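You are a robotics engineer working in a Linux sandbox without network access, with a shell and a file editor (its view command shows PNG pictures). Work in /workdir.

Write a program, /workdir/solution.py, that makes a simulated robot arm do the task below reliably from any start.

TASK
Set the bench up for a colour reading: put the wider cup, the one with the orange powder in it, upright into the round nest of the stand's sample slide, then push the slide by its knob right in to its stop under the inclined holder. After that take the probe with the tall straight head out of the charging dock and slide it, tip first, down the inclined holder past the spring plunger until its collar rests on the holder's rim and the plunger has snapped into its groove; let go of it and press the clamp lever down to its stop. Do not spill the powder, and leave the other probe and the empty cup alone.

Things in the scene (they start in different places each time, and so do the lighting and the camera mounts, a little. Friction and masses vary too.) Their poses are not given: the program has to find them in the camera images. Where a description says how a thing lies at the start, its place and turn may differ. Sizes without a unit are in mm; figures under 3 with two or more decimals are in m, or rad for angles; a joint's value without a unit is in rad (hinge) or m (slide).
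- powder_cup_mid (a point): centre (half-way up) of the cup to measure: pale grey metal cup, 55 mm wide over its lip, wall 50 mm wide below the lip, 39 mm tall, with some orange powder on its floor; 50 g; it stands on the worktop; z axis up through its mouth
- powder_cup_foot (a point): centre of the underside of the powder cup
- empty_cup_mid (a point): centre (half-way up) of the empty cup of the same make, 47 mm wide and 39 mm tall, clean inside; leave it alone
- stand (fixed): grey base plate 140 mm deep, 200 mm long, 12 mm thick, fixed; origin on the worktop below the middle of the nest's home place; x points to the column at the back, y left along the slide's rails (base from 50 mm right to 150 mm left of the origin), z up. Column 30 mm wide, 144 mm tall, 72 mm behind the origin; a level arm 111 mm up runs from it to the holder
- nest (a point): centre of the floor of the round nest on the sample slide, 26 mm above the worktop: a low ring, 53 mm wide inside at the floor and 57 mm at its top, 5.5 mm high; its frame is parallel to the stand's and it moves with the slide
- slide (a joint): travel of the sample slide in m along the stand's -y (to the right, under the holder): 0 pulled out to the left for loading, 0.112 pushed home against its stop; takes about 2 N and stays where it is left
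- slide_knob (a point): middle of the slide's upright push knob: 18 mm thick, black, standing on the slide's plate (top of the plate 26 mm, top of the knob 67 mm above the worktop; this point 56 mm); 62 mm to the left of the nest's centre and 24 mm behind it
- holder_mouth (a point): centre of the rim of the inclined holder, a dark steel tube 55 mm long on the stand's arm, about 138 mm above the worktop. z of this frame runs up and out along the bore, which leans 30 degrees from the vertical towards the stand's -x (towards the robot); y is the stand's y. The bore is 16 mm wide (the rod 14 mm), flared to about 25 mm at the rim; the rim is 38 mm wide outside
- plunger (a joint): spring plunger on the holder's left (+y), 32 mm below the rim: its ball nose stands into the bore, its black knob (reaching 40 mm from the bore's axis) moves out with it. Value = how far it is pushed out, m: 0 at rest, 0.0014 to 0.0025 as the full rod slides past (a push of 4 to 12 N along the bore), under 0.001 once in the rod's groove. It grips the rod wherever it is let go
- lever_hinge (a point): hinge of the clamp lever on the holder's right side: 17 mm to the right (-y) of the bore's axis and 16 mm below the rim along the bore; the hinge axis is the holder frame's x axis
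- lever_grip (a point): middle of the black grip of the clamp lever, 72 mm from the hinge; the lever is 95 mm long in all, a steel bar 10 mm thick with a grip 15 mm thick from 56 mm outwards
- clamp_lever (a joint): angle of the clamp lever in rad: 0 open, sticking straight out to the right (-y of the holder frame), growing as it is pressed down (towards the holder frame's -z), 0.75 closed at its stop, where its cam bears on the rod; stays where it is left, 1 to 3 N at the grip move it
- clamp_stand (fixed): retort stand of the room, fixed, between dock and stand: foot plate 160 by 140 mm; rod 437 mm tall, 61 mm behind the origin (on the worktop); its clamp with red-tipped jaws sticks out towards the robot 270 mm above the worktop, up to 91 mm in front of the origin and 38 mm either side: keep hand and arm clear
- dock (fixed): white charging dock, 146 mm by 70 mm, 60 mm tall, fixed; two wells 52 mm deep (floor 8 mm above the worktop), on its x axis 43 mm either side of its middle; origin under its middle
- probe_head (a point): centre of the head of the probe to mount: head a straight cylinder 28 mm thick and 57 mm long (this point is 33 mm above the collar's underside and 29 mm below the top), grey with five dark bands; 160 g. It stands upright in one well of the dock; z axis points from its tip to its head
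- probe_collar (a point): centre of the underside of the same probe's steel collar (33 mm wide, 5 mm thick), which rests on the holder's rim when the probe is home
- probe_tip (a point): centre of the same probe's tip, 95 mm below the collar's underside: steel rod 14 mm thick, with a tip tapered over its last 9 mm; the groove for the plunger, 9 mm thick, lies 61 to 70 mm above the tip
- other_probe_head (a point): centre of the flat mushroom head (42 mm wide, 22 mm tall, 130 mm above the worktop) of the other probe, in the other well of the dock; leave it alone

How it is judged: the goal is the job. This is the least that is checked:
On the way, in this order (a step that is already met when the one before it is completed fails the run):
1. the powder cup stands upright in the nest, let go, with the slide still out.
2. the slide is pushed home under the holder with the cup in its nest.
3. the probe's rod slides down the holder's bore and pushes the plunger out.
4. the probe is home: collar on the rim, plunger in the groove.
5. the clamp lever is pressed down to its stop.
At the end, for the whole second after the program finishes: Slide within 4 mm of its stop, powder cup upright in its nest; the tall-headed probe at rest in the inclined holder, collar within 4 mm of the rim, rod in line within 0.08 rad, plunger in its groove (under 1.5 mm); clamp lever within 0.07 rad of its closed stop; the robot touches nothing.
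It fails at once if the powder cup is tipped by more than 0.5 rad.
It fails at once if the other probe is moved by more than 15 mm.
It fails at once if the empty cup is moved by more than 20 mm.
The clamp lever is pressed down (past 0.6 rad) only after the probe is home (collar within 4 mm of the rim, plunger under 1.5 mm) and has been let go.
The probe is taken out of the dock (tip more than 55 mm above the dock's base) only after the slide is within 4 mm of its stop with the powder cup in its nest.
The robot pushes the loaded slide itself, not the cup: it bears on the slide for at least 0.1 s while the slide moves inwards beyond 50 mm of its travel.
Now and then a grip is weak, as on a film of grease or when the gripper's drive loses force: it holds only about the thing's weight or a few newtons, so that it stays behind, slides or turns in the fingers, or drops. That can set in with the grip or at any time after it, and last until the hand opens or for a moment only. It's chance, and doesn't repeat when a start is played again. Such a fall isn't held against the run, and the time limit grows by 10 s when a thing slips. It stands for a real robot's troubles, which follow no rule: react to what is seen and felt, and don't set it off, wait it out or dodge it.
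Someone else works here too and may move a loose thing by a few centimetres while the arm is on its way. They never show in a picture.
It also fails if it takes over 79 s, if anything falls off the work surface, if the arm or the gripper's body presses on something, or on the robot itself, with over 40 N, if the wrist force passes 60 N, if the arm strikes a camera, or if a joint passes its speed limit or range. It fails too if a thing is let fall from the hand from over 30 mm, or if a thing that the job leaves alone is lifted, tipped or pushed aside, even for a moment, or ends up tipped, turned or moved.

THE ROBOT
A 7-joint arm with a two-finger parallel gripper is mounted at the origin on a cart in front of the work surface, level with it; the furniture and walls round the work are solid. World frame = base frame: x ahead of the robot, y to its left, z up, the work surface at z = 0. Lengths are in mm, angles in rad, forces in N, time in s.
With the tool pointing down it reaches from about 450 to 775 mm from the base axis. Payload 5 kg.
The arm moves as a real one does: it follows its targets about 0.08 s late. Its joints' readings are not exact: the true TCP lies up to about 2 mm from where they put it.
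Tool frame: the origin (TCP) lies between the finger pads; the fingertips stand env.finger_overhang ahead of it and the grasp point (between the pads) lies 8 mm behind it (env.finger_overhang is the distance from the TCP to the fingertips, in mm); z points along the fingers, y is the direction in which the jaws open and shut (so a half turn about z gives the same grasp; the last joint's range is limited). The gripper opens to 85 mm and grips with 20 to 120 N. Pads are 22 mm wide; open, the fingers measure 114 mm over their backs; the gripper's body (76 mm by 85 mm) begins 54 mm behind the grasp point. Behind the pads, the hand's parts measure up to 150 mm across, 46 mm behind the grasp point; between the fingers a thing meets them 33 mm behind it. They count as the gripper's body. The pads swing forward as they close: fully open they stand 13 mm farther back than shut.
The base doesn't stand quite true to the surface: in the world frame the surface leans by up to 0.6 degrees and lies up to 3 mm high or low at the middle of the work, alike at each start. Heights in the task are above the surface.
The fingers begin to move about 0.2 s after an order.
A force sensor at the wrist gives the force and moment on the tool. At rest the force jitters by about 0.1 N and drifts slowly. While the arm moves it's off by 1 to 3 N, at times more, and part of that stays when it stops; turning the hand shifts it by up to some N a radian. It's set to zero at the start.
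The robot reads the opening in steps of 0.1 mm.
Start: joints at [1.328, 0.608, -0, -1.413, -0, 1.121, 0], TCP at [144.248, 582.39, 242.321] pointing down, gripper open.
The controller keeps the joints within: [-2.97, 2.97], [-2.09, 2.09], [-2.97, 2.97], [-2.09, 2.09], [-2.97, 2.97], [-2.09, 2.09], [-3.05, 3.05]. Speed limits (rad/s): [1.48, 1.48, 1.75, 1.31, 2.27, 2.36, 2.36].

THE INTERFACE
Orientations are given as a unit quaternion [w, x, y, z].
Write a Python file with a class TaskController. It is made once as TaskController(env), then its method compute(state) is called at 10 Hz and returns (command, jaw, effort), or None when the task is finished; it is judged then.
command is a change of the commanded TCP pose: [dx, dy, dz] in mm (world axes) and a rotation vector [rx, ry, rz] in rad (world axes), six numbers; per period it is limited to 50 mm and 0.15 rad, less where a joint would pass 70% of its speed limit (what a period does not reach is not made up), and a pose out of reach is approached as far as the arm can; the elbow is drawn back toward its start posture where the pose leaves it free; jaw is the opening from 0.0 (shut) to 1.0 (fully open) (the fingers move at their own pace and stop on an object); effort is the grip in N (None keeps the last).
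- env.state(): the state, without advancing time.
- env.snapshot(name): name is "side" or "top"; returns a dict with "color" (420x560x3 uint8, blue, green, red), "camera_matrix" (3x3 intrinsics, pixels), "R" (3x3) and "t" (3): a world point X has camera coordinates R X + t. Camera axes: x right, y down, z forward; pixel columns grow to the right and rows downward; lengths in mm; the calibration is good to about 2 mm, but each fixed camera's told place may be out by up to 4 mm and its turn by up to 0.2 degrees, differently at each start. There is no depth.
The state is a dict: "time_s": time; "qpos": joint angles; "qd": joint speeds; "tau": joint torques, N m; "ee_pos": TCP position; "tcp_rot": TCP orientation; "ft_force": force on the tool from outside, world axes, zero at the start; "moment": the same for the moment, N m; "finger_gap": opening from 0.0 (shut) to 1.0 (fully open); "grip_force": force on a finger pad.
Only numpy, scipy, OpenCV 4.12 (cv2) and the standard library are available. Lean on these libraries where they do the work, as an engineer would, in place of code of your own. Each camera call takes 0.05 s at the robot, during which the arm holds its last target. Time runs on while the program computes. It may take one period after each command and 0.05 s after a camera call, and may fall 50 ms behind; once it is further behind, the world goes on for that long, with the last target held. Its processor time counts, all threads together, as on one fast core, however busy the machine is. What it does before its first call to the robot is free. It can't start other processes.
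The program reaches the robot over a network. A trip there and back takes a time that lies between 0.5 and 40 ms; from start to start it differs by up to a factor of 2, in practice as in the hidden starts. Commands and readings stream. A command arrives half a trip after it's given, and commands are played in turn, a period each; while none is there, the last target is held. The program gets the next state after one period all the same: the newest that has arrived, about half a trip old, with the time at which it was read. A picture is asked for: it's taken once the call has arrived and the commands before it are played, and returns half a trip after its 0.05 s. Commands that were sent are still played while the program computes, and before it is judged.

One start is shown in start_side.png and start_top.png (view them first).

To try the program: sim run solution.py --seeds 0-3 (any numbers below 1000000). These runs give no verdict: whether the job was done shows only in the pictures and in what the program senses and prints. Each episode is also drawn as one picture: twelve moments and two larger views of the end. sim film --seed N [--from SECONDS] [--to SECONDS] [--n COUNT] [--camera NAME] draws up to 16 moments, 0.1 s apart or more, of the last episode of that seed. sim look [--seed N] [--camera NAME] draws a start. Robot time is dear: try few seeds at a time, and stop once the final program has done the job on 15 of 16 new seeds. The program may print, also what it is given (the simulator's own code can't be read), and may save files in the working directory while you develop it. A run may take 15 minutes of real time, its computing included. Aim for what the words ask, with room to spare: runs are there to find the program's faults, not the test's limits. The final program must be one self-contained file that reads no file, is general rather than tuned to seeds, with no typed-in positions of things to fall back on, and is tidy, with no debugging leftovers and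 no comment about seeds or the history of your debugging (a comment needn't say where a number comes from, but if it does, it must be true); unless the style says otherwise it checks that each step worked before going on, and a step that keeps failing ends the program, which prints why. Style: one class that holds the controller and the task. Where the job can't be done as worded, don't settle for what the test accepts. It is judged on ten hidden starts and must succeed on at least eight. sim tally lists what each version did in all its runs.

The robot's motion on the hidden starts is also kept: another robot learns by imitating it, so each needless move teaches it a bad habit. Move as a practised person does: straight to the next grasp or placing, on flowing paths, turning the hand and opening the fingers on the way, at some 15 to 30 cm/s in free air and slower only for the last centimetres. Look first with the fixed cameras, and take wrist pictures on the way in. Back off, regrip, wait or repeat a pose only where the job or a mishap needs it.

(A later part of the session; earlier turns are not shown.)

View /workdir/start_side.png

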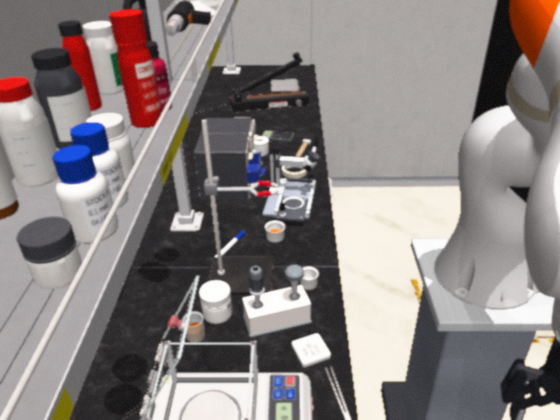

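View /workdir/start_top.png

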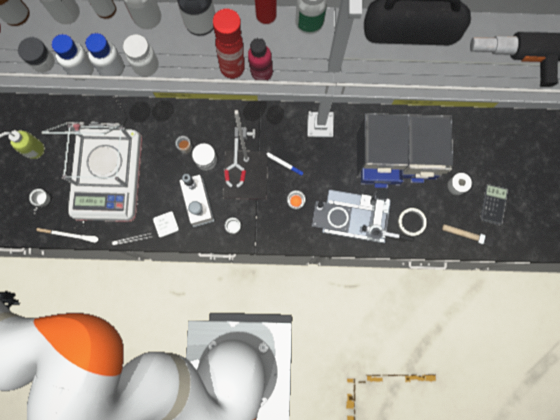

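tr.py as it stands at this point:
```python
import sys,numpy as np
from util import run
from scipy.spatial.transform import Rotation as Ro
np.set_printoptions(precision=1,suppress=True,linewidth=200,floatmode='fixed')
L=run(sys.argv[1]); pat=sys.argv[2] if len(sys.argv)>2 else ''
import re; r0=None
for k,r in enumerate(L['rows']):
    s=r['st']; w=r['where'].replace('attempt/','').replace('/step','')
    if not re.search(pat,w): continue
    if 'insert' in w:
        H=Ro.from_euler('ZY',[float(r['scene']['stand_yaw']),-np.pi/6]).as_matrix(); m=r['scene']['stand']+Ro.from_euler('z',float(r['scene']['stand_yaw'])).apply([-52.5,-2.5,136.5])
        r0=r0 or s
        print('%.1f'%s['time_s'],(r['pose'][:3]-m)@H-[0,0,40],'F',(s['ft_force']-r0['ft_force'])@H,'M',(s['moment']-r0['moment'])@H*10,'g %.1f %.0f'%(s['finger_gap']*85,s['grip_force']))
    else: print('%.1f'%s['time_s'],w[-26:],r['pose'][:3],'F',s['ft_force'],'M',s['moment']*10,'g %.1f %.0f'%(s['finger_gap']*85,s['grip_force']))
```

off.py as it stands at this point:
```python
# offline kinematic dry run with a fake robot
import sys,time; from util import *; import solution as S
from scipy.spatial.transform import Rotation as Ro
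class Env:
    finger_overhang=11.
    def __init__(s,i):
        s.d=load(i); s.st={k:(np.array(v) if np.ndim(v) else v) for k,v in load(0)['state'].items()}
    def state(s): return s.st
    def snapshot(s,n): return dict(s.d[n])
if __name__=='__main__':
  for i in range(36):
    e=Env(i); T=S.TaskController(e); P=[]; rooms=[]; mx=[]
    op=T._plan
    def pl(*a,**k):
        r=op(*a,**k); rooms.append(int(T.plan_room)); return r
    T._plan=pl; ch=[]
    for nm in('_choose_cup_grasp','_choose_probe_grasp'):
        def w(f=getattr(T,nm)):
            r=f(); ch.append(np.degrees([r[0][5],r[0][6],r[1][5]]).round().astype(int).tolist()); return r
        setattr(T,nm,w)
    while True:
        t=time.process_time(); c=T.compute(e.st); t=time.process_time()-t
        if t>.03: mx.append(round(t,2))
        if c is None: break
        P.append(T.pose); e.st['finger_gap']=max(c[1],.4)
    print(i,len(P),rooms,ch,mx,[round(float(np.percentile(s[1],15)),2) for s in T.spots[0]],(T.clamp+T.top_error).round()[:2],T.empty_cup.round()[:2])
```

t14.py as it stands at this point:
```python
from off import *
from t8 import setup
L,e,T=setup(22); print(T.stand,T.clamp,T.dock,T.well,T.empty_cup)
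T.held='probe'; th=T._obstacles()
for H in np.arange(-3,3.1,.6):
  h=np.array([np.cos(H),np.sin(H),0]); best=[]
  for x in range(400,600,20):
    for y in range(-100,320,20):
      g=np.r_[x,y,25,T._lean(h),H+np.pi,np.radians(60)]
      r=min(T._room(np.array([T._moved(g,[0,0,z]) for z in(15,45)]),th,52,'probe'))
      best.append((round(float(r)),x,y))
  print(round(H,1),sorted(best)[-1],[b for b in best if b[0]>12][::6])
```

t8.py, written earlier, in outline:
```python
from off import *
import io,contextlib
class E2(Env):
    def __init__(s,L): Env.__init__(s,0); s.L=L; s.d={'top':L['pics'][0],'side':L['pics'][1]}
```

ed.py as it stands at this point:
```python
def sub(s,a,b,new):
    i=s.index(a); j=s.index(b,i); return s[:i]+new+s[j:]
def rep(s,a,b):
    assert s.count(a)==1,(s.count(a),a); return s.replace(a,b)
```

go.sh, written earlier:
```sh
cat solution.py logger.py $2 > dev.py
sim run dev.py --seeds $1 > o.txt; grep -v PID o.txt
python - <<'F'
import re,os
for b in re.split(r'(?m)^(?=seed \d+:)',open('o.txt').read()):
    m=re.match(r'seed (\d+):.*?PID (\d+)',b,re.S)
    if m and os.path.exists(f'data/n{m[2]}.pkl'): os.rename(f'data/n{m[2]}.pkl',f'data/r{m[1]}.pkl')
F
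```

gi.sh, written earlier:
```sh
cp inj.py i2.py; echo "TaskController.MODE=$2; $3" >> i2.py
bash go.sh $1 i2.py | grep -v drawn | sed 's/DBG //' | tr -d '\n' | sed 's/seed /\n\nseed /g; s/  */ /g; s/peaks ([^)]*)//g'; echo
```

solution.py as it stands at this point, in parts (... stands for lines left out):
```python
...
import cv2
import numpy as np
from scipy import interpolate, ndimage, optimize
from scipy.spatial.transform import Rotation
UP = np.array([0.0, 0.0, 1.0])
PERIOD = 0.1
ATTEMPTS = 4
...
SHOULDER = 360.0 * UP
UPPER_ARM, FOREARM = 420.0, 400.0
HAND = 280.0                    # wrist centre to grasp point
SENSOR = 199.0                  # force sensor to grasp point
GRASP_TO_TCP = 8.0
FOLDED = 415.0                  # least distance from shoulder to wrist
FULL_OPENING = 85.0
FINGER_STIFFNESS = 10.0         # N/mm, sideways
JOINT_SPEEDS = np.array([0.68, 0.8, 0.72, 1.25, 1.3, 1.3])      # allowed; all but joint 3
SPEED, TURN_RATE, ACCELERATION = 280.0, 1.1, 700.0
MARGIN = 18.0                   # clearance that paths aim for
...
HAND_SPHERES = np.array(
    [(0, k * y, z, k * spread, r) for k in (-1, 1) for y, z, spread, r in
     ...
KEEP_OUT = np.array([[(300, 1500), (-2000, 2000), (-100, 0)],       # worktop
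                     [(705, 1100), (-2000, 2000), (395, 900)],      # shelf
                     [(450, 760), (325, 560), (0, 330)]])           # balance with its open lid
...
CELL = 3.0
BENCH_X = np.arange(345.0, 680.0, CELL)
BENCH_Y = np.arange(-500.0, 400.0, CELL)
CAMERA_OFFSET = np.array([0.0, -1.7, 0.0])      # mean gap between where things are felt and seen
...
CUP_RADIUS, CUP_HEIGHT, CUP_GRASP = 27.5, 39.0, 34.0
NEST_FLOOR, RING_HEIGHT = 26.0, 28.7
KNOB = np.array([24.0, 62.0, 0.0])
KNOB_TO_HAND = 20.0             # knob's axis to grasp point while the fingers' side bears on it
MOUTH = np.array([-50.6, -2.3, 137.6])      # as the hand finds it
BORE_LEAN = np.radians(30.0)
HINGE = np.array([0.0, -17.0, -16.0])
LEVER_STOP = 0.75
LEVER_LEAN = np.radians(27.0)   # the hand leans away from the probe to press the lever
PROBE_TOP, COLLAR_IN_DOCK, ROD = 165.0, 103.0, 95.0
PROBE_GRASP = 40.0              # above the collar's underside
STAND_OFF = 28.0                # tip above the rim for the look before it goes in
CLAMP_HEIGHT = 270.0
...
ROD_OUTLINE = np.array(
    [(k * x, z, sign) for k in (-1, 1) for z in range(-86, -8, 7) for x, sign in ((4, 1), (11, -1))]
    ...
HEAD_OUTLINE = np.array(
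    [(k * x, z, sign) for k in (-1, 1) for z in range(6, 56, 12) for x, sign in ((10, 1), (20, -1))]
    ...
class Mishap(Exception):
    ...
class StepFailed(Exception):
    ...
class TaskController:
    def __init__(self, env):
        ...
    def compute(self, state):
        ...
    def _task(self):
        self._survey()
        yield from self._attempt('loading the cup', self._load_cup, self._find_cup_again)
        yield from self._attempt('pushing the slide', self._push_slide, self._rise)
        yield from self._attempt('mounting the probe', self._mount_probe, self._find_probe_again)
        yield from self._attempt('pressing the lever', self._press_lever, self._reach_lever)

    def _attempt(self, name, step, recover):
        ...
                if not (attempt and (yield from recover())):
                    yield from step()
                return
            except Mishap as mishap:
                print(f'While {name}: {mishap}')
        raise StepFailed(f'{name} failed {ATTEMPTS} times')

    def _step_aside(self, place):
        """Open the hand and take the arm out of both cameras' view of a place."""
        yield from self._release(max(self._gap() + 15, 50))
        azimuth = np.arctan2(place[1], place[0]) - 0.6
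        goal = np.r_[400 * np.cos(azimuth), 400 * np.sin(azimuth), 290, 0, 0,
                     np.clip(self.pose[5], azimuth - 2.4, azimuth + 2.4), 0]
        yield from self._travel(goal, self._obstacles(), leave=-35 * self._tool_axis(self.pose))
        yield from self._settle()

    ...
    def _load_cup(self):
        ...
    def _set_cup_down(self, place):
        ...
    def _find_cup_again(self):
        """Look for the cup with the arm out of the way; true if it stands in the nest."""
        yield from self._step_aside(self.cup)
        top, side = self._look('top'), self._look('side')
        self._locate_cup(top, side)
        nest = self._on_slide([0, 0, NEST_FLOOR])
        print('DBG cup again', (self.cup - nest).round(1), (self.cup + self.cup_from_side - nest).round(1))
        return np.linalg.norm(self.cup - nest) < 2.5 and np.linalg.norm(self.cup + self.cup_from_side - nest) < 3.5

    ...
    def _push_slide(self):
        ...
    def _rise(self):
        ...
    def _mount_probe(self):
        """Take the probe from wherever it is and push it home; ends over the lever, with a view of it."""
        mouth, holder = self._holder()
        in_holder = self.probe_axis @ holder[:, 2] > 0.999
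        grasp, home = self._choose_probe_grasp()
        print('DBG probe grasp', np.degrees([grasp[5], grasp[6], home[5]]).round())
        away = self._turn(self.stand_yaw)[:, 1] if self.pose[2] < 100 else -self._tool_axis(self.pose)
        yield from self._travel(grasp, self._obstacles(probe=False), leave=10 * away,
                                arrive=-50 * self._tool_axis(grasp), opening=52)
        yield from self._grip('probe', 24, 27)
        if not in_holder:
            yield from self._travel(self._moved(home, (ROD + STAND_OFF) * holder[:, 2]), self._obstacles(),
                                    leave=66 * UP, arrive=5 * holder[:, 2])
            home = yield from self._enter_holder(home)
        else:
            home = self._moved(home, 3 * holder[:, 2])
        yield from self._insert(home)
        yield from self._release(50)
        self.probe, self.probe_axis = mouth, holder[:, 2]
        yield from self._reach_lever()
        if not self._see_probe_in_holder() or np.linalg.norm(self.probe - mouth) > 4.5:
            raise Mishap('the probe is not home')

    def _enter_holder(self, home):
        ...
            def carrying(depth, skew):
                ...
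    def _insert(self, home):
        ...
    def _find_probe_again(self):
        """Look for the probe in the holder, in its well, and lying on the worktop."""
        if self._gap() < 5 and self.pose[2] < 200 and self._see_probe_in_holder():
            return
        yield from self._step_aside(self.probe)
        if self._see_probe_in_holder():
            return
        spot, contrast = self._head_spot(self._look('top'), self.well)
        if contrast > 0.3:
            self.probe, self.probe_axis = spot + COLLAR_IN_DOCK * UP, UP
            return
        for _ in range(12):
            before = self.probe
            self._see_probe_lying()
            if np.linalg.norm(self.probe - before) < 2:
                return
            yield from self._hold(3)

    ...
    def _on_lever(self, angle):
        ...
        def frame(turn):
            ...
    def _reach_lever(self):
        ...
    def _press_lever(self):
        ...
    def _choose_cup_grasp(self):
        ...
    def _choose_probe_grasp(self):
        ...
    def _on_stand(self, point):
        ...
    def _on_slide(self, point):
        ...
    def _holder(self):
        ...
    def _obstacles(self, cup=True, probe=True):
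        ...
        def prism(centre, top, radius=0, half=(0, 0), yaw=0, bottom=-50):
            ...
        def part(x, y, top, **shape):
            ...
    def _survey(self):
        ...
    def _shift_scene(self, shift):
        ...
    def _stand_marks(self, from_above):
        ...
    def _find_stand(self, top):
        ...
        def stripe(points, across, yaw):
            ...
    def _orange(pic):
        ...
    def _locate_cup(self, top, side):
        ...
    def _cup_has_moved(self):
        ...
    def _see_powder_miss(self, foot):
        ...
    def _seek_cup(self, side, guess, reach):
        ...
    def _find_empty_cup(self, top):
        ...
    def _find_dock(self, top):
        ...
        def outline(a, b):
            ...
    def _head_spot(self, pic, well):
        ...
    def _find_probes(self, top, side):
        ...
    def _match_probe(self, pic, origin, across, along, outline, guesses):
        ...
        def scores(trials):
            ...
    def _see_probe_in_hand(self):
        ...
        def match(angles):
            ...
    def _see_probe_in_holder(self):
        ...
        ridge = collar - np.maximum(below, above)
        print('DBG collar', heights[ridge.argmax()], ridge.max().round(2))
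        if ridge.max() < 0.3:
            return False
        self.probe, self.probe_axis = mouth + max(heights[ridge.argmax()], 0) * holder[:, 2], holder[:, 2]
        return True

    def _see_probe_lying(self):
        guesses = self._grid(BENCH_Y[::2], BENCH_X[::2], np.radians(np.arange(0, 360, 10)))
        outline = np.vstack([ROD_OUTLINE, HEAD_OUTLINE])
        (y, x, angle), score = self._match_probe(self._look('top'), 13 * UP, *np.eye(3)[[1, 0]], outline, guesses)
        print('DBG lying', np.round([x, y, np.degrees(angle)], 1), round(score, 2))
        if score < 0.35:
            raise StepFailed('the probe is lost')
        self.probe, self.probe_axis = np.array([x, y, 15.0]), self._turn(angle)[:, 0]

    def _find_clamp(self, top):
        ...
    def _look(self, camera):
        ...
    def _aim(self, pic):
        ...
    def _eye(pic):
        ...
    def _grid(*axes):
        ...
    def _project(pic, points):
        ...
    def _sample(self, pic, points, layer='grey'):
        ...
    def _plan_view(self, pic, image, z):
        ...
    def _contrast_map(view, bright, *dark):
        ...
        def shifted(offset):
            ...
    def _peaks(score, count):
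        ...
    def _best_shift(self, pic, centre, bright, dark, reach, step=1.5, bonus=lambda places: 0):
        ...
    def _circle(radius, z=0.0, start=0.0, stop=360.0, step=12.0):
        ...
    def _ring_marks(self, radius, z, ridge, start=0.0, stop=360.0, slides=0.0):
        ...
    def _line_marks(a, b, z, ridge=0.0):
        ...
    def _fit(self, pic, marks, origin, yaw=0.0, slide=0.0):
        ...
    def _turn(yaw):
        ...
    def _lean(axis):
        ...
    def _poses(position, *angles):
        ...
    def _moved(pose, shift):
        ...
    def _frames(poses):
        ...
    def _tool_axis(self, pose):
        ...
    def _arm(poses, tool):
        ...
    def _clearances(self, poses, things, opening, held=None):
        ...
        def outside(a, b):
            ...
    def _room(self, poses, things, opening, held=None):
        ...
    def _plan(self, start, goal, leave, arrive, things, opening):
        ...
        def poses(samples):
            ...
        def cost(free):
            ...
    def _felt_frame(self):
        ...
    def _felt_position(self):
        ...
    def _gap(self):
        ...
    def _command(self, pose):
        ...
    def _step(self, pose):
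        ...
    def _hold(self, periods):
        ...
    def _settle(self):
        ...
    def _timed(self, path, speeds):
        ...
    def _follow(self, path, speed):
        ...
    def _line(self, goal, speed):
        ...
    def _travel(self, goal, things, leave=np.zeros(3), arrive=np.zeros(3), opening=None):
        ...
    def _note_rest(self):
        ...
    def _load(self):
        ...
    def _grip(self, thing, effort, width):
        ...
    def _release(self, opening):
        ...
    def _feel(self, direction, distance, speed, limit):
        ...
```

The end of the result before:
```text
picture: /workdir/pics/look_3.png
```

```bash
cd /workdir && bash gi.sh 22 "['lay']" "TaskController.H=-1.1; TaskController.AT=[425,260]"
```

```text


seed 22: stopped at 17.80 s: the force at the wrist passed 60 N (17.8 s, 0.06 s of it while the program computed) : {'wrist_N': 74.87, 'joint_speed': 0.7} printed: side-top [-0.1 1.8 0. ] cup score 1.17 room 15.0 relook [-1.1 1.1 0. ] 0.42 room 13.0 powder 329.0 nest miss [1.9 4.4 0. ] False touch [-0. -0. -0.3] room 6.0 stop -2.9 INJECT lay probe grasp [110. 60. 0.] room 17.0 room 21.01 run
```

```bash
cd /workdir && sim film --seed 22 --from 15 --to 17.8 --n 6 --camera side; python tr.py 22 . | tail -8
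```

```text
picture: /workdir/pics/part_3_22.png
17.0 unt_probe/grip/line/follow [425.0 260.0  67.0] F [ 0.0 -1.3 -3.4] M [-7.1 -3.9 -0.0] g 27.0 27
17.1 unt_probe/grip/line/follow [425.0 260.0  61.5] F [ 0.6 -0.7 -1.4] M [-6.8 -3.5 -0.1] g 27.0 27
17.2 unt_probe/grip/line/follow [425.0 260.0  55.9] F [ 0.4 -0.4 -0.9] M [-6.7 -3.5  0.1] g 27.0 27
17.3 unt_probe/grip/line/follow [425.0 260.0  50.3] F [-0.1 -0.3 -1.8] M [-6.9 -3.5 -0.0] g 27.0 27
17.4 unt_probe/grip/line/follow [425.0 260.0  44.7] F [ 0.0 -0.0 -2.7] M [-6.9 -3.5  0.0] g 27.0 27
17.5 unt_probe/grip/line/follow [425.0 260.0  39.1] F [-0.0 -0.2 -2.0] M [-6.8 -3.7  0.1] g 27.0 27
17.6 unt_probe/grip/line/follow [425.0 260.0  33.5] F [ 0.5 -0.1 -1.8] M [-6.9 -3.5 -0.0] g 27.0 27
17.7 unt_probe/grip/line/follow [425.0 260.0  28.0] F [ 0.6 -0.4 -2.1] M [-6.9 -3.6  0.1] g 27.0 27
```

View /workdir/pics/part_3_22.png

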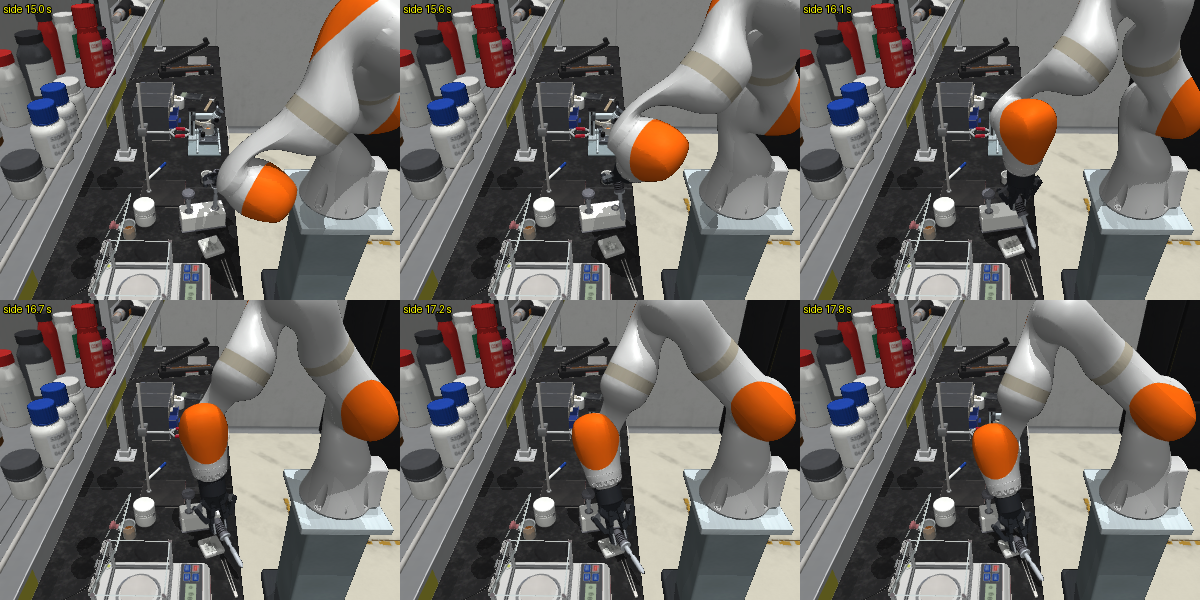

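```bash
cd /workdir && cat > t14.py <<'E'
from off import *
import io,contextlib
for sd in range(36):
  e=Env(sd); T=S.TaskController(e)
  with contextlib.redirect_stdout(io.StringIO()): T._survey()
  T.nest_out=0; T.cup=T._on_slide([0,0,26]); T.held='probe'; th=T._obstacles()
  r0=T._room(np.array([np.r_[T.well+[0,0,143+z],0,0,np.radians(110),np.radians(60)] for z in (0,60)]),th,52).min()
  if r0<10: continue
  best=[]
  for H in np.arange(-2.2,-.9,.2):
    h=np.array([np.cos(H),np.sin(H),0])
    for x in range(430,490,20):
     for y in range(-200,0,20):
      g=np.r_[x,y,25,T._lean(h),H+np.pi,np.radians(60)]
      r=min(T._room(np.array([T._moved(g,[0,0,z]) for z in(10,45)]),th,60,'probe'))
      best.append((round(float(r)),x,y,round(float(H),1)))
  print(sd,round(r0),T.empty_cup[:2].round(),T.clamp[:2].round(),sorted(best)[-3:])
E
python t14.py
```

```bash
cd /workdir && sed -i 's/if r0<10: continue/if r0<-1e9 or T.well[0]>480: continue/; s/th=T._obstacles()/th=T._obstacles(); T.probe=T.probe*0/' t14.py && python t14.py
```

```text
1 -29 [459. -71.] [542.  12.] [(16, 450, -20, -1.2), (18, 430, -20, -1.2), (18, 470, -160, -2.2)]
19 -38 [443.  58.] [546.  13.] [(18, 470, -60, -1.8), (18, 470, -40, -2.0), (18, 470, -20, -2.0)]
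22 7 [455. -76.] [543.   6.] [(18, 470, -180, -2.2), (18, 470, -180, -2.0), (18, 470, -160, -2.2)]
29 -23 [479.  39.] [549.  15.] [(18, 470, -100, -1.2), (18, 470, -80, -2.2), (18, 470, -80, -1.2)]
```

```bash
cd /workdir && bash gi.sh 22 "['lay']" "TaskController.H=-2.15; TaskController.AT=[470,-172]"
```

```text


seed 22: ran (30.62 s, 0.81 s of it while the program computed) : {'wrist_N': 21.23, 'joint_speed': 0.7} printed: side-top [-0.1 1.8 0. ] cup score 1.17 room 15.0 relook [-1.1 1. 0. ] 0.43 room 13.0 powder 331.0 nest miss [1.9 4.4 0. ] False touch [-0. -0. -0.3] room 6.0 stop -2.9 INJECT lay probe grasp [110. 60. 0.] room 17.0 room 14.0 laid [ 492. -139. 70.] -123.18592595312698 While mounting the probe: injected room 3.0 in holder [ 1.8 56.1] 0.02 probe grasp [0. 0. 0.] room 18.0 While mounting the probe: the fingers have missed the probe in holder [-7.4 7.4] 0.02 room 2.0 in holder [ 1.8 64.2] 0.3 collar 74.18017578125 -0.39 lying [ 356.9 -228.7 288. ] 0.36 lying [ 357.3 -229.1 288.2] 0.36 Stopped: there is no room to grasp the probe1 run
```

```bash
cd /workdir && cat > t15.py <<'E'
from off import *
L=run(int(sys.argv[1])); P=L['pics']; print([(p['cam'],p['k']) for p in P])
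tp=[p['color'] for p in P if p['cam']=='top']; sd=[p['color'] for p in P if p['cam']=='side']
cv2.imwrite('pics/a.png',np.vstack([np.hstack([tp[0],tp[1],tp[-1]]),np.hstack([sd[0],sd[-3],sd[-1]])]))
E
python t15.py 22
```

View /workdir/pics/a.png

```text
[('top', 0), ('side', 0), ('side', 30), ('side', 60), ('side', 219), ('top', 219), ('side', 254), ('side', 275), ('top', 275), ('top', 275), ('top', 278)]
```

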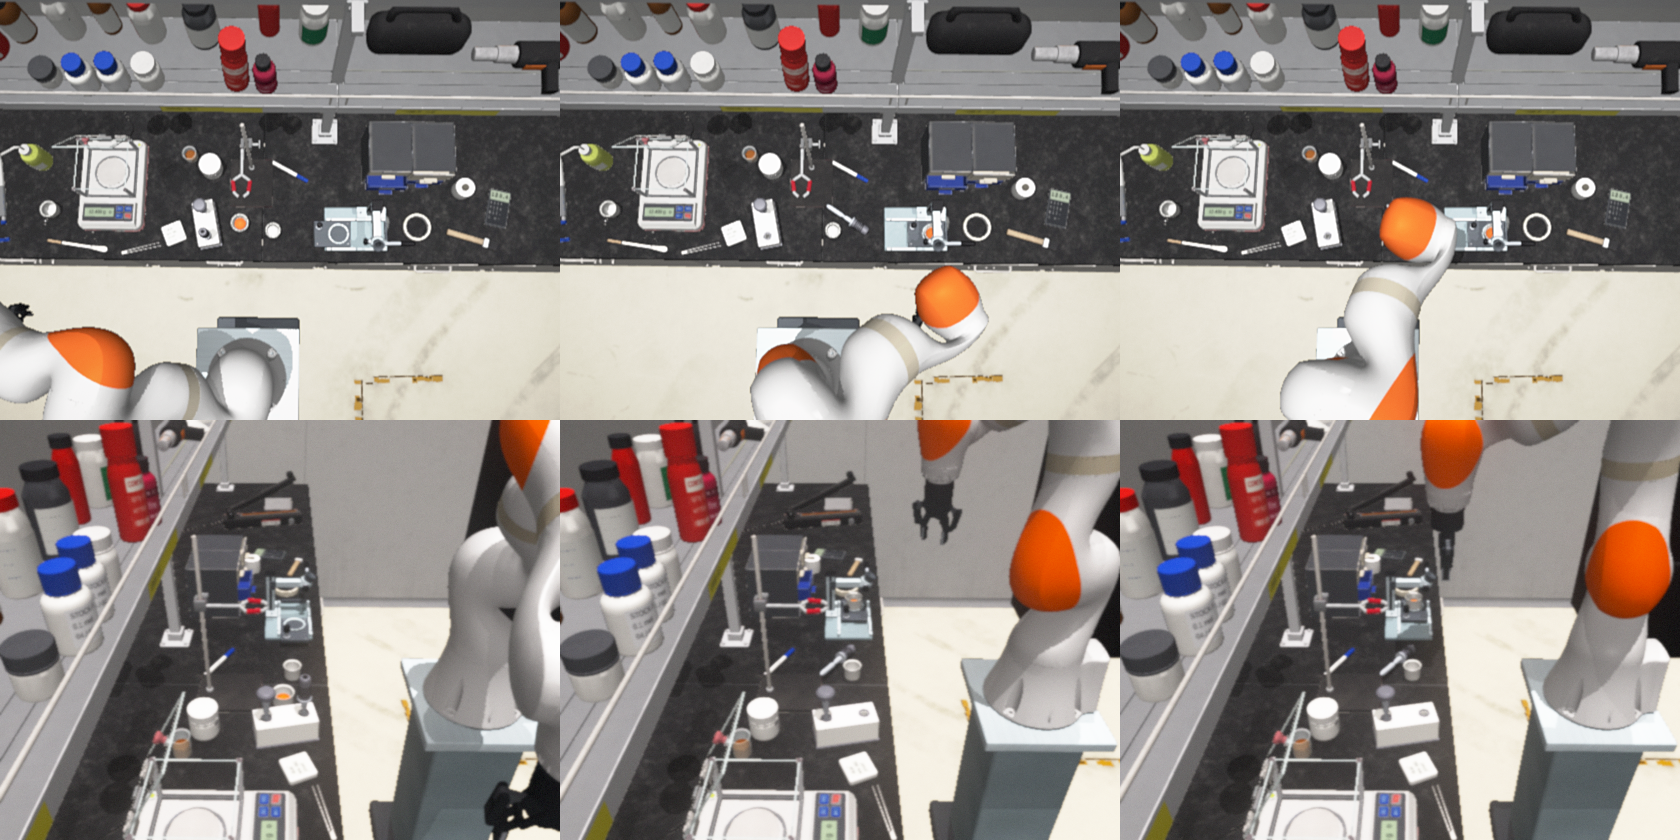

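```bash
cd /workdir && cat > t16.py <<'E'
from off import *
from t8 import setup
import io,contextlib
L,e,T=setup(22); P=L['pics']; e.d={'top':P[5],'side':P[4]}
print('gone',[T._head_spot(T._look(c),T.well) for c in('top','side')])
t=time.process_time(); T._see_probe_lying(); print(time.process_time()-t)
for sd in range(36):
  e=Env(sd); T=S.TaskController(e)
  with contextlib.redirect_stdout(io.StringIO()): T._survey()
  print(sd,[round(float(T._head_spot(T._look(c),T.well)[1]),2) for c in('top','side')],end='; ')
print()
for sd in list(range(1,11))+list(range(12,21)):
  L,e,T=setup(sd); e.d['side']=L['pics'][-1]; print(sd,round(float(T._head_spot(T._look('side'),T.well)[1]),2),end='; ')
E
python t16.py
```

```text
gone [(array([417.6, 115.3,   0. ]), np.float32(0.32674494)), (array([435.6, 122. ,   0. ]), np.float32(0.0014226296))]
DBG lying [ 489.2 -133.4  237.3] 0.64
2.841229408
0 [0.72, 0.67]; 1 [0.86, 0.77]; 2 [0.72, 0.88]; 3 [0.68, 0.6]; 4 [0.81, 0.56]; 5 [0.75, 0.85]; 6 [0.69, 0.7]; 7 [0.76, 0.66]; 8 [0.78, 0.54]; 9 [0.78, 0.65]; 10 [0.74, 0.26]; 11 [0.74, 0.43]; 12 [0.75, 0.64]; 13 [0.64, 0.73]; 14 [0.8, 0.57]; 15 [0.7, 0.63]; 16 [0.85, 0.57]; 17 [0.68, 0.63]; 18 [0.85, 0.69]; 19 [0.67, 0.77]; 20 [0.69, 0.5]; 21 [0.58, 0.48]; 22 [0.76, 0.39]; 23 [0.8, 0.6]; 24 [0.8, 0.87]; 25 [0.71, 0.55]; 26 [0.71, 0.57]; 27 [0.86, 0.74]; 28 [0.8, 0.53]; 29 [0.81, 0.43]; 30 [0.68, 0.52]; 31 [0.66, 0.57]; 32 [0.81, 0.58]; 33 [0.81, -0.09]; 34 [0.65, 0.41]; 35 [0.69, 0.61]; 
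1 0.19; 2 0.27; 3 0.01; 4 0.24; 5 0.49; 6 0.02; 7 0.01; 8 0.03; 9 -0.4; 10 0.16; 12 0.18; 13 0.07; 14 0.0; 15 0.07; 16 0.02; 17 0.06; 18 0.03; 19 0.02; 20 0.02;
```

```bash
cd /workdir && cat > t16.py <<'E'
from off import *
from t8 import setup
import io,contextlib
L,e,T=setup(22); P=L['pics']; e.d={'top':P[5],'side':P[4]}
def head(T,w): return w+np.vstack([T._circle(8,S.PROBE_TOP-z,step=60) for z in (0,15,30,45)])
def ch(T,c,d=0): return round(float(np.abs(T._sample(T._look(c),head(T,T.well+d))-T._sample(T.first_pictures[c],head(T,T.well))).mean()),2)
print('gone',ch(T,'top'),ch(T,'side'))
for sd in list(range(1,11))+list(range(12,21)):
  L,e,T=setup(sd); a=ch(T,'side',np.array([2,2,0])),ch(T,'top',np.array([2,2,0])); e.d['side']=L['pics'][-1]; print(sd,a,ch(T,'side'),end='; ')
E
python t16.py
```

```text
gone 4.02 1.13
1 (0.33, 1.02) 4.54; 2 (0.54, 0.98) 3.7; 3 (0.29, 1.02) 2.03; 4 (0.22, 1.14) 4.28; 5 (0.41, 1.06) 4.41; 6 (0.31, 0.94) 1.98; 7 (0.35, 1.15) 3.48; 8 (0.32, 1.1) 4.33; 9 (0.31, 1.08) 4.31; 10 (0.18, 0.84) 3.94; 12 (0.31, 1.05) 5.53; 13 (0.31, 0.76) 2.14; 14 (0.38, 1.01) 2.11; 15 (0.25, 0.93) 2.1; 16 (0.28, 1.2) 2.11; 17 (0.33, 0.89) 2.04; 18 (0.37, 1.08) 2.26; 19 (0.3, 0.81) 2.35; 20 (0.22, 0.66) 1.38;
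```

```bash
cd /workdir && cat > e22.py <<'E'
from ed import *
s=open('solution.py').read()
s=rep(s,'''    def _step_aside(self, place):
        """Open the hand and take the arm out of both cameras' view of a place."""''','''    def _step_aside(self):
        """Open the hand and park it beyond the stand, where it hides nothing from the cameras."""''')
s=rep(s,"azimuth = np.arctan2(place[1], place[0]) - 0.6","azimuth = np.arctan2(self.stand[1], self.stand[0]) - 0.45")
s=rep(s,"self._step_aside(self.cup)","self._step_aside()")
s=rep(s,"self._step_aside(self.probe)","self._step_aside()")
s=sub(s,"        if self._see_probe_in_holder():\n            return\n        spot","        for _ in range(12):","""        if self._see_probe_in_holder() or self._see_probe_in_well():
            return
""")
s=rep(s,"    def _see_probe_lying(self):\n",'''    def _see_probe_in_well(self):
        """True if the probe's head shows where it did at the start."""
        top = self._look('top')
        spot, contrast = self._head_spot(top, self.well)
        head = np.vstack([self._circle(8, PROBE_TOP - depth, step=60) for depth in (0, 15, 30, 45)])
        change = self._sample(top, spot + head) - self._sample(self.first_pictures['top'], self.well + head)
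        print('DBG well', contrast, np.abs(change).mean())
        if contrast < 0.45 or np.abs(change).mean() > 2.2:
            return False
        self.probe, self.probe_axis = spot + COLLAR_IN_DOCK * UP, UP
        return True

    def _see_probe_lying(self):
''')
open('solution.py','w').write(s)
E
python e22.py;  bash gi.sh 22 "['lay']" "TaskController.H=-2.15; TaskController.AT=[470,-172]"; bash gi.sh 1 "['miss','turn+']"
```

```text


seed 22: ran (43.06 s, 0.72 s of it while the program computed) : {'wrist_N': 37.47, 'joint_speed': 0.7} printed: side-top [-0.1 1.8 0. ] cup score 1.17 room 15.0 relook [-1. 1.1 0. ] 0.43 room 13.0 powder 317.0 nest miss [2.3 4.3 0. ] False touch [-0. -0. -0.3] room 6.0 stop -2.9 INJECT lay probe grasp [110. 60. 0.] room 17.0 room 14.0 laid [ 492. -139. 70.] -123.18592595312698 While mounting the probe: injected room 3.0 in holder [ 1.4 58.1] 0.03 well 0.32367402 1.3864921 lying [ 491.9 -130.1 237.7] 0.63 lying [ 491.8 -129.9 237.3] 0.63 probe grasp [57. 60. 0.] room 34.0 room 26.0 in hand [([-6.6, 3.8, 0.0], 0.58), ([-8.4, 3.3, -2.2], 0.59)] slid 2.8 home [ 1.2 -0.3 -3.6] 15 3 True room 16.0 in holder [-1.2 0.3] 0.39 collar -0.5 2.23 lever -0.51 run


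seed 1: ran (35.52 s, 0.16 s of it while the program computed) : {'wrist_N': 28.72, 'joint_speed': 0.57} printed: side-top [ 3.3 -7.2 0. ] cup score 1.22 room 15.0 relook [-0.7 -0.5 0. ] 0.63 room 16.0 powder 497.0 nest miss [3.9 2.1 0. ] False touch [ 0.1 -0.1 -0.3] room 7.0 stop 2.9 INJECT turn+ INJECT miss probe grasp [15. 17. 5.] room 17.0 While mounting the probe: the fingers have missed the probe in holder [ 1.9 73.3] 0.01 room 18.0 in holder [ 0.6 27. ] 0.01 well 0.82651407 1.324855 probe grasp [15. 0. 5.] room 17.0 room 17.0 in hand [([1.9, -4.2, 0.0], 0.46), ([-0.3, -2.9, -2.9], 0.49)] slid -4.2 home [-1.5 0.2 1.3] 26 0 False room 6.0 in holder [-1.7 1.7] 0.59 collar 1.5 1.67 lever -1.01 run
```

```bash
cd /workdir && sed -i "s/change = self._sample(top, spot + head)/change = self._sample(top, self.well + head)/" solution.py; bash gi.sh 1 "['turn+']"; bash go.sh 36-39 | sed 's/DBG //' | tr -d '\n' | sed 's/seed /\n\nseed /g; s/  */ /g'
```

```text


seed 1: ran (30.32 s, 0.19 s of it while the program computed) : {'wrist_N': 24.59, 'joint_speed': 0.57} printed: side-top [ 3.3 -7.2 0. ] cup score 1.22 room 15.0 relook [-0.7 -0.1 0. ] 0.63 room 16.0 powder 498.0 nest miss [3.9 2.2 0. ] False touch [ 0.1 -0.1 -0.3] room 7.0 stop 3.0 INJECT turn+ probe grasp [15. 17. 5.] room 17.0 room 18.0 in hand [([14.5, 2.2, 0.0], 0.17), ([6.9, -2.9, -22.1], 0.48)] slid -2.9 in hand [([-11.1, -1.5, 0.0], 0.49), ([-6.2, -3.3, 5.3], 0.6)] slid -3.3 home [2.9 0.2 0.1] 20 0 True room 12.0 in holder [-1.9 2.1] 0.61 collar 1.0 1.66 lever -1.61 run


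seed 36: ran (27.1 s, 0.21 s of it while the program computed) peaks (forces smoothed over 0.04 s; joint_speed as a share of its limit): {'wrist_N': 29.0, 'joint_speed': 0.57} printed: side-top [ 3.8 -1.7 0. ] cup score 1.16 room 17.0 relook [0.1 0.6 0. ] 0.81 room 16.0 powder 207.0 nest miss [4.7 1.2 0. ] False touch [ 0.1 0. -0.2] room 7.0 stop -3.6 probe grasp [ 0. 15. -3.] room 17.0 room 18.0 in hand [([-0.3, -4.0, 0.0], 0.52), ([-0.1, -4.3, -0.2], 0.52)] slid -4.0 home [-3.2 0.2 0.8] 27 0 False room 6.0 in holder [-0.6 3.1] 0.55 collar 0.5 2.45 lever -0.7

seed 37: ran (48.28 s, 0.28 s of it while the program computed) peaks (forces smoothed over 0.04 s; joint_speed as a share of its limit): {'wrist_N': 33.03, 'joint_speed': 0.54} printed: side-top [ 2.2 -5.5 0. ] cup score 1.19 room 17.0 relook [0.1 0.5 0. ] 0.8 room 16.0 powder 194.0 nest miss [-3.1 3.7 0. ] False touch [-0. 0. 0.4] room 7.0 stop -0.4 probe grasp [ 60. -10. -179.] room 16.0 room 17.0 in hand [([1.0, -0.2, 0.0], 0.51), ([-0.1, -0.4, -1.5], 0.52)] slid -0.2 home [-1. -0.8 0.1] 10 0 False room 5.0 in holder [-1.7 -6.9] 0.2 While mounting the probe: the probe is not home in holder [-1.4 -6.5] 0.18 room 38.0 in holder [-0.5 -3.8] 0.49 collar 1.0 2.23 probe grasp [-179. -0. -179.] room 46.0 home [-0.1 -0.3 -2.1] 25 0 False room 5.0 in holder [ 0.6 -4.5] 0.22 While mounting the probe: the probe is not home in holder [ 2.8 -3.8] 0.22 room 38.0 in holder [-0.4 -3.7] 0.51 collar 1.0 2.28 probe grasp [-179. -0. -179.] room 46.0 home [-0. -0.3 -2.1] 29 0 False room 5.0 in holder [ 0.5 -4.6] 0.21 While mounting the probe: the probe is not home in holder [-3.3 -9.8] 0.24 room 38.0 in holder [-0.3 -3.8] 0.52 collar 1.0 2.18 probe grasp [-179. -0. -179.] room 46.0 home [ 0. -0.3 -2.1] 30 0 False room 5.0 in holder [ 0.6 -4.5] 0.22 While mounting the probe: the probe is not home Stopped: mounting the probe failed 4 times

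seed 38: ran (27.74 s, 0.17 s of it while the program computed) peaks (forces smoothed over 0.04 s; joint_speed as a share of its limit): {'wrist_N': 24.93, 'joint_speed': 0.54}; upsets: ['powder_cup was moved 34 mm at 2.3 s'] printed: side-top [-5.2 -2.3 0. ] cup score 1.12 room 17.0 relook [ 4.2 -32.8 0. ] 0.81 room 32.0 room 16.0 powder 449.0 nest miss [0.9 1.7 0. ] False touch [-0. -0. 0.4] room 7.0 stop 0.1 probe grasp [0. 0. 0.] room 16.0 room 16.0 in hand [([0.8, -1.5, 0.0], 0.46), ([1.4, -0.3, 0.8], 0.46)] slid -1.5 home [-2.9 -0.1 0.3] 22 0 False room 5.0 in holder [-2.6 2. ] 0.42 collar -0.5 3.15 lever -0.7

seed 39: ran (26.46 s, 0.07 s of it while the program computed) peaks (forces smoothed over 0.04 s; joint_speed as a share of its limit): {'wrist_N': 28.37, 'joint_speed': 0.63} printed: side-top [1.6 0.5 0. ] cup score 1.19 room 16.0 relook [0.3 2. 0. ] 0.31 room 16.0 powder 341.0 nest miss [-2.3 2.5 0. ] False touch [-0. 0. 0.4] room 7.0 stop -4.4 probe grasp [60. 15. -5.] room 14.0 room 17.0 in hand [([0.7, -2.2, 0.0], 0.63), ([1.7, -2.3, 1.0], 0.64)] slid -2.2 home [ 0.4 0.2 -0.2] 14 0 False room 6.0 in holder [ 7.9 -3. ] 0.32 collar -1.0 2.78 lever -0.6

seed 36 drawn, picture: /workdir/pics/film_72_36.png

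seed 37 drawn, picture: /workdir/pics/film_72_37.png

seed 38 drawn, picture: /workdir/pics/film_72_38.png

seed 39 drawn, picture: /workdir/pics/film_72_39.png4 run
```

```bash
cd /workdir && cat > t17.py <<'E'
from off import *
from t8 import setup
import io,contextlib
B=[]
for sd in list(range(1,11))+list(range(12,24))+list(range(36,40)):
  L,e,T=setup(sd)
  for p in L['pics'][2:]:
    if p['cam']!='side' or p['k']>=len(L['rows']): continue
    w=L['rows'][p['k']-1]['where']
    if 'reach_lever' not in w and 'step_aside' not in w: continue
    T._shift_scene(L['rows'][p['k']]['scene']['stand']-T.stand); e.d['side']=p
    q=T._look('side'); m,H=T._holder()
    hs=np.arange(-5,80,.5); arcs=T._circle(16,4.4,50,140)+hs[:,None,None]*S.UP
    def prof(q):
        be,co,ab=(T._sample(q,m+(arcs+k*S.UP)@H.T).mean(1) for k in(-8,0,8)); return co-np.maximum(be,ab)
    r=prof(q); r0=prof(T.first_pictures['side'])
    head=np.vstack([T._circle(10,z,50,140,30) for z in range(10,56,8)])
    ch=np.abs(T._sample(q,m+head@H.T)-T._sample(T.first_pictures['side'],m+head@H.T))
    f=io.StringIO()
    with contextlib.redirect_stdout(f): T._see_probe_in_holder()
    print(sd,w[-28:],f.getvalue().replace('DBG','').replace('\n',''),'| ridge',hs[r.argmax()],r.max().round(1),'near',r[:20].max().round(1),'first',r0[:20].max().round(1),'chg',np.median(ch).round(1))
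    if sd in(5,15,37,39,36) and len(B)<14 and (sd!=37 or p['k']<300):
      U,V=np.meshgrid(np.arange(-42,42.,.5),np.arange(100,-30,-.5))
      uv=T._project(q,m+U[...,None]*H[:,0]+V[...,None]*H[:,2]).astype('f4')
      a,b=[cv2.remap(x['color'],uv,None,cv2.INTER_CUBIC) for x in(p,L['pics'][1])]
      d=np.clip(128+3*(a.astype(int)-b),0,255).astype('u1'); cv2.putText(a,str(sd),(3,15),0,.5,(0,255,255))
      B.append(np.vstack([b,a,d]))
cv2.imwrite('pics/a.png',np.hstack(B))
E
python t17.py
```

View /workdir/pics/a.png

```text
1 robe/reach_lever/travel/step  in holder [-1.9  2.1] 0.61 collar 1.0 1.66 | ridge 1.0 1.7 near 1.7 first 1.1 chg 1.5
13 robe/reach_lever/travel/step  in holder [-1.3  2.4] 0.59 collar 0.0 1.97 | ridge 0.0 2.0 near 2.0 first -0.9 chg 2.8
14 robe/reach_lever/travel/step  in holder [-1.3  1.7] 0.6 collar 0.5 1.67 | ridge 0.5 1.7 near 1.7 first -0.8 chg 4.0
15 robe/reach_lever/travel/step  in holder [-0.8  0.5] 0.49 collar -1.0 2.83 | ridge -1.0 2.8 near 2.8 first -0.8 chg 2.7
16 robe/reach_lever/travel/step  in holder [-2.3  3.9] 0.56 collar 0.5 2.68 | ridge 0.5 2.7 near 2.7 first 0.9 chg 1.1
17 robe/reach_lever/travel/step  in holder [ 2.4 -3.1] 0.57 collar 2.0 1.64 | ridge 2.0 1.6 near 1.6 first -1.3 chg 1.2
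18 robe/reach_lever/travel/step  in holder [1.4 2.2] 0.47 collar -0.5 2.44 | ridge -0.5 2.4 near 2.4 first 0.6 chg 0.7
19 p_again/step_aside/hold/step  in holder [-2.2  3.6] 0.02 | ridge 4.5 0.6 near 0.6 first 0.6 chg 0.1
19 robe/reach_lever/travel/step  in holder [-0.2  1.5] 0.48 collar -1.0 2.38 | ridge -1.0 2.4 near 2.4 first 0.6 chg 0.8
20 robe/reach_lever/travel/step  in holder [-1.9  0.3] 0.6 collar -1.0 1.9 | ridge -1.0 1.9 near 1.9 first -0.3 chg 4.0
21 p_again/step_aside/hold/step  in holder [-0.1 31.8] 0.04 | ridge 13.0 3.2 near -1.1 first -1.0 chg 0.1
22 /step_aside/settle/hold/step  in holder [ 1.4 58.1] 0.03 | ridge 0.0 1.1 near 1.1 first 1.1 chg 0.3
22 robe/reach_lever/travel/step  in holder [-1.2  0.3] 0.39 collar -0.5 2.23 | ridge -0.5 2.2 near 2.2 first 1.1 chg 1.0
23 robe/reach_lever/travel/step  in holder [ 0.9 -4.6] 0.53 collar 0.0 1.69 | ridge 0.0 1.7 near 1.7 first -1.3 chg 3.9
36 robe/reach_lever/travel/step  in holder [-0.6  3.1] 0.55 collar 0.5 2.45 | ridge 0.5 2.4 near 2.4 first -1.0 chg 3.4
37 robe/reach_lever/travel/step  in holder [-1.7 -6.9] 0.2 | ridge 1.0 2.3 near 2.3 first 1.2 chg 0.8
37 robe/reach_lever/travel/step  in holder [-1.4 -6.5] 0.18 | ridge 1.5 2.2 near 2.2 first 1.2 chg 0.8
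37 /step_aside/settle/hold/step  in holder [-0.5 -3.8] 0.49 collar 1.0 2.23 | ridge 1.0 2.2 near 2.2 first 1.2 chg 1.2
37 robe/reach_lever/travel/step  in holder [ 0.6 -4.5] 0.22 | ridge 1.0 2.1 near 2.1 first 1.2 chg 0.9
37 robe/reach_lever/travel/step  in holder [ 2.8 -3.8] 0.22 | ridge 1.0 2.2 near 2.2 first 1.2 chg 0.9
37 /step_aside/settle/hold/step  in holder [-0.4 -3.7] 0.51 collar 1.0 2.28 | ridge 1.0 2.3 near 2.3 first 1.2 chg 1.2
37 robe/reach_lever/travel/step  in holder [ 0.5 -4.6] 0.21 | ridge 1.0 2.2 near 2.2 first 1.2 chg 0.9
37 robe/reach_lever/travel/step  in holder [-3.3 -9.8] 0.24 | ridge 1.0 2.2 near 2.2 first 1.2 chg 0.8
37 /step_aside/settle/hold/step  in holder [-0.3 -3.8] 0.52 collar 1.0 2.18 | ridge 1.0 2.2 near 2.2 first 1.2 chg 1.2
37 robe/reach_lever/travel/step  in holder [ 0.6 -4.5] 0.22 | ridge 1.0 2.2 near 2.2 first 1.2 chg 0.9
38 robe/reach_lever/travel/step  in holder [-2.6  2. ] 0.42 collar -0.5 3.15 | ridge -0.5 3.1 near 3.1 first 1.1 chg 0.6
39 robe/reach_lever/travel/step  in holder [ 7.9 -3. ] 0.32 collar -1.0 2.78 | ridge -1.0 2.8 near 2.8 first -0.4 chg 1.6
```

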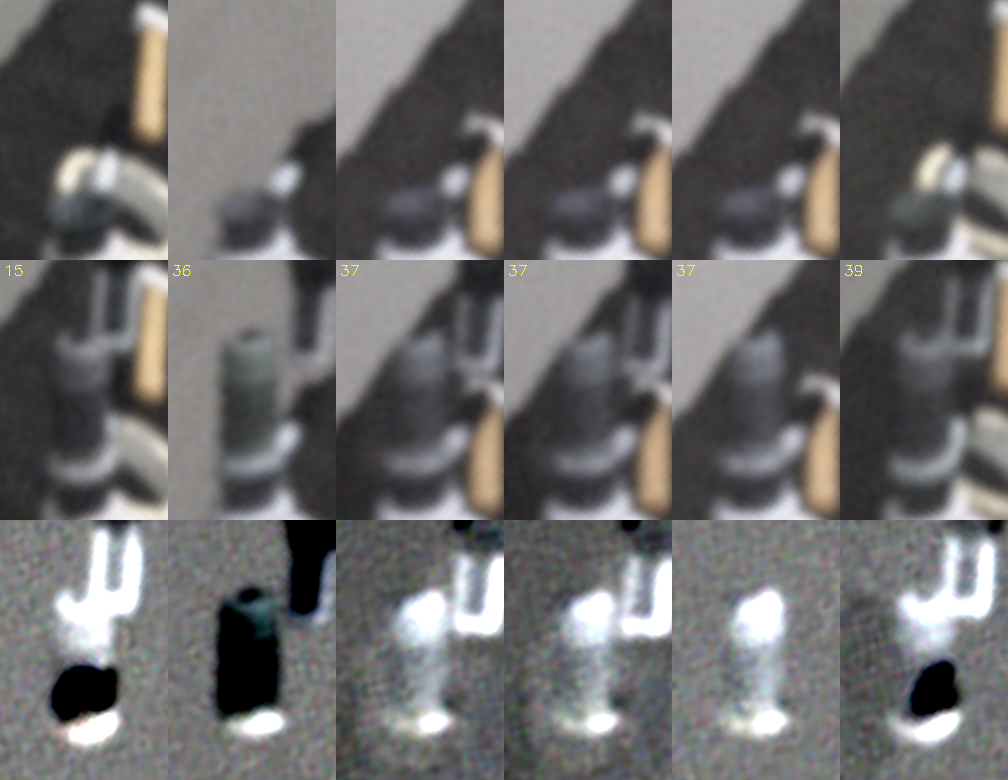

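```bash
cd /workdir && cat > t18.py <<'E'
from off import *
from t8 import setup
for sd in list(range(1,11))+list(range(12,24))+list(range(36,40)):
  L,e,T=setup(sd)
  for n,p in enumerate(L['pics']):
    if n<2 or p['cam']!='side': continue
    k=min(p['k'],len(L['rows'])-1); w=L['rows'][k-1]['where']
    if 'enter_holder' in w or 'mount_probe/hold' in w or (sd==37 and n>8): continue
    if 'load_cup' in w and n!=3: continue
    T._shift_scene(L['rows'][k]['scene']['stand']-T.stand); e.d['side']=p
    q=T._look('side'); m,H=T._holder()
    hs=np.arange(-5,70,.5); arcs=T._circle(16,4.4,50,140)+hs[:,None,None]*S.UP
    be,co,ab=(T._sample(q,m+(arcs+k*S.UP)@H.T) for k in(-8,0,8)); r=co.mean(1)-np.maximum(be.mean(1),ab.mean(1))
    ch=np.abs(co-T._sample(T.first_pictures['side'],m+arcs@H.T)).mean(1)
    sc=np.minimum(r,2*ch); i=sc.argmax()
    print(sd,'EMPTY' if 'cup' in w else w[-22:],'h',hs[i],'sc',sc[i].round(1),'ridge',r[i].round(1),'ch',ch[i].round(1),'2nd',sc[np.abs(hs-hs[i])>7].max().round(1))
E
python t18.py
```

```text
1 EMPTY h 29.5 sc 0.1 ridge 0.1 ch 2.1 2nd 0.0
1 each_lever/travel/step h 1.0 sc 1.7 ridge 1.7 ch 1.4 2nd 0.0
2 EMPTY h -5.0 sc 0.3 ridge 0.3 ch 1.4 2nd 0.1
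2 press_lever/travel h -0.5 sc 2.8 ridge 2.8 ch 2.9 2nd 0.8
2 press_lever/line h -1.5 sc 2.6 ridge 2.6 ch 2.4 2nd 0.7
3 EMPTY h 2.0 sc 0.7 ridge 0.7 ch 0.4 2nd -0.2
3 press_lever/travel h 1.5 sc 2.2 ridge 2.2 ch 1.8 2nd 0.7
3 press_lever/line h 1.0 sc 2.3 ridge 2.3 ch 1.8 2nd 0.6
4 EMPTY h 20.0 sc 0.9 ridge 1.0 ch 0.5 2nd 0.2
4 press_lever/travel h -2.5 sc 2.1 ridge 2.1 ch 1.6 2nd 1.2
4 press_lever/line h -3.0 sc 2.2 ridge 2.2 ch 1.6 2nd 1.3
5 EMPTY h 2.5 sc 0.4 ridge 0.4 ch 0.5 2nd 0.0
5 press_lever/travel h 10.0 sc 1.8 ridge 1.8 ch 1.4 2nd 0.6
5 press_lever/line h 10.5 sc 1.9 ridge 1.9 ch 1.5 2nd 0.6
6 EMPTY h 58.0 sc 0.0 ridge 0.0 ch 0.1 2nd 0.0
6 press_lever/travel h 1.0 sc 2.5 ridge 2.5 ch 2.5 2nd 0.3
6 press_lever/line h 0.5 sc 2.7 ridge 2.7 ch 2.6 2nd 0.1
7 EMPTY h 15.0 sc 0.0 ridge 0.0 ch 0.1 2nd 0.0
7 press_lever/travel h 0.5 sc 1.7 ridge 1.7 ch 1.4 2nd 0.1
7 press_lever/line h 0.0 sc 1.9 ridge 1.9 ch 1.6 2nd 0.1
8 EMPTY h 57.0 sc 0.0 ridge 0.0 ch 0.1 2nd -0.0
8 press_lever/travel h 2.0 sc 1.9 ridge 1.9 ch 1.9 2nd -0.0
8 press_lever/line h 1.0 sc 2.2 ridge 2.2 ch 2.2 2nd -0.0
9 EMPTY h -0.5 sc 1.1 ridge 1.1 ch 0.8 2nd 0.2
9 press_lever/travel h 0.0 sc 2.2 ridge 2.2 ch 2.1 2nd 1.0
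9 press_lever/line h -0.5 sc 2.2 ridge 2.2 ch 2.0 2nd 1.1
10 EMPTY h 12.5 sc 1.2 ridge 1.2 ch 0.7 2nd 0.1
10 press_lever/travel h 0.0 sc 1.5 ridge 1.5 ch 1.2 2nd 0.8
10 press_lever/line h -0.5 sc 1.5 ridge 1.5 ch 1.3 2nd 0.7
12 EMPTY h 4.0 sc 0.2 ridge 0.2 ch 0.3 2nd 0.0
12 press_lever/travel h 0.0 sc 2.6 ridge 2.6 ch 1.9 2nd 0.1
12 press_lever/line h -1.0 sc 3.0 ridge 3.0 ch 2.4 2nd 0.2
13 EMPTY h 23.0 sc 0.5 ridge 1.0 ch 0.3 2nd 0.1
13 each_lever/travel/step h 0.0 sc 2.0 ridge 2.0 ch 2.1 2nd 1.3
14 EMPTY h 25.5 sc 0.0 ridge 0.0 ch 0.1 2nd 0.0
14 each_lever/travel/step h 0.5 sc 1.7 ridge 1.7 ch 1.8 2nd 0.0
15 EMPTY h 17.0 sc 1.3 ridge 1.3 ch 1.4 2nd 0.2
15 each_lever/travel/step h -1.0 sc 2.8 ridge 2.8 ch 2.9 2nd 1.7
16 EMPTY h 0.5 sc 0.9 ridge 0.9 ch 0.4 2nd -0.0
16 each_lever/travel/step h 0.5 sc 2.7 ridge 2.7 ch 2.4 2nd 0.1
17 EMPTY h 14.5 sc 1.5 ridge 2.0 ch 0.8 2nd 0.1
17 each_lever/travel/step h 2.0 sc 1.6 ridge 1.6 ch 2.1 2nd 0.6
18 EMPTY h 4.0 sc 0.4 ridge 0.4 ch 0.2 2nd 0.1
18 each_lever/travel/step h -0.5 sc 2.4 ridge 2.4 ch 1.8 2nd 0.3
19 EMPTY h 3.5 sc 0.2 ridge 0.6 ch 0.1 2nd -0.3
19 EMPTY h 4.5 sc 0.1 ridge 0.6 ch 0.1 2nd -0.3
19 each_lever/travel/step h -1.0 sc 2.4 ridge 2.4 ch 1.7 2nd 0.0
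20 EMPTY h 69.5 sc -0.0 ridge -0.0 ch 0.1 2nd -0.0
20 each_lever/travel/step h -1.0 sc 1.9 ridge 1.9 ch 1.4 2nd -0.0
21 EMPTY h 11.0 sc 0.9 ridge 1.0 ch 0.4 2nd 0.2
21 EMPTY h 14.0 sc 0.9 ridge 3.0 ch 0.4 2nd 0.1
22 EMPTY h 1.0 sc 1.0 ridge 1.0 ch 0.6 2nd 0.0
22 aside/settle/hold/step h -2.0 sc 0.6 ridge 0.7 ch 0.3 2nd 0.0
22 each_lever/travel/step h -0.5 sc 2.2 ridge 2.2 ch 1.6 2nd -0.1
23 EMPTY h 14.0 sc 2.2 ridge 2.2 ch 3.4 2nd 0.2
23 each_lever/travel/step h 0.0 sc 1.7 ridge 1.7 ch 2.1 2nd 0.4
36 EMPTY h 49.5 sc 0.0 ridge 0.0 ch 0.1 2nd 0.0
36 each_lever/travel/step h 0.5 sc 2.4 ridge 2.4 ch 2.3 2nd -0.1
37 EMPTY h 3.0 sc 0.3 ridge 0.3 ch 1.4 2nd -0.0
37 each_lever/travel/step h 1.0 sc 2.3 ridge 2.3 ch 1.5 2nd 0.5
37 each_lever/travel/step h 1.5 sc 2.2 ridge 2.2 ch 1.5 2nd 0.5
37 aside/settle/hold/step h 1.0 sc 2.2 ridge 2.2 ch 2.0 2nd 0.5
37 each_lever/travel/step h 1.0 sc 2.1 ridge 2.1 ch 1.5 2nd 0.6
38 EMPTY h 9.0 sc 0.2 ridge 0.2 ch 1.2 2nd -0.0
38 each_lever/travel/step h -0.5 sc 3.1 ridge 3.1 ch 1.8 2nd 0.3
39 EMPTY h 18.0 sc 1.0 ridge 1.0 ch 0.7 2nd 0.1
39 each_lever/travel/step h -1.0 sc 2.8 ridge 2.8 ch 2.3 2nd 1.3
```

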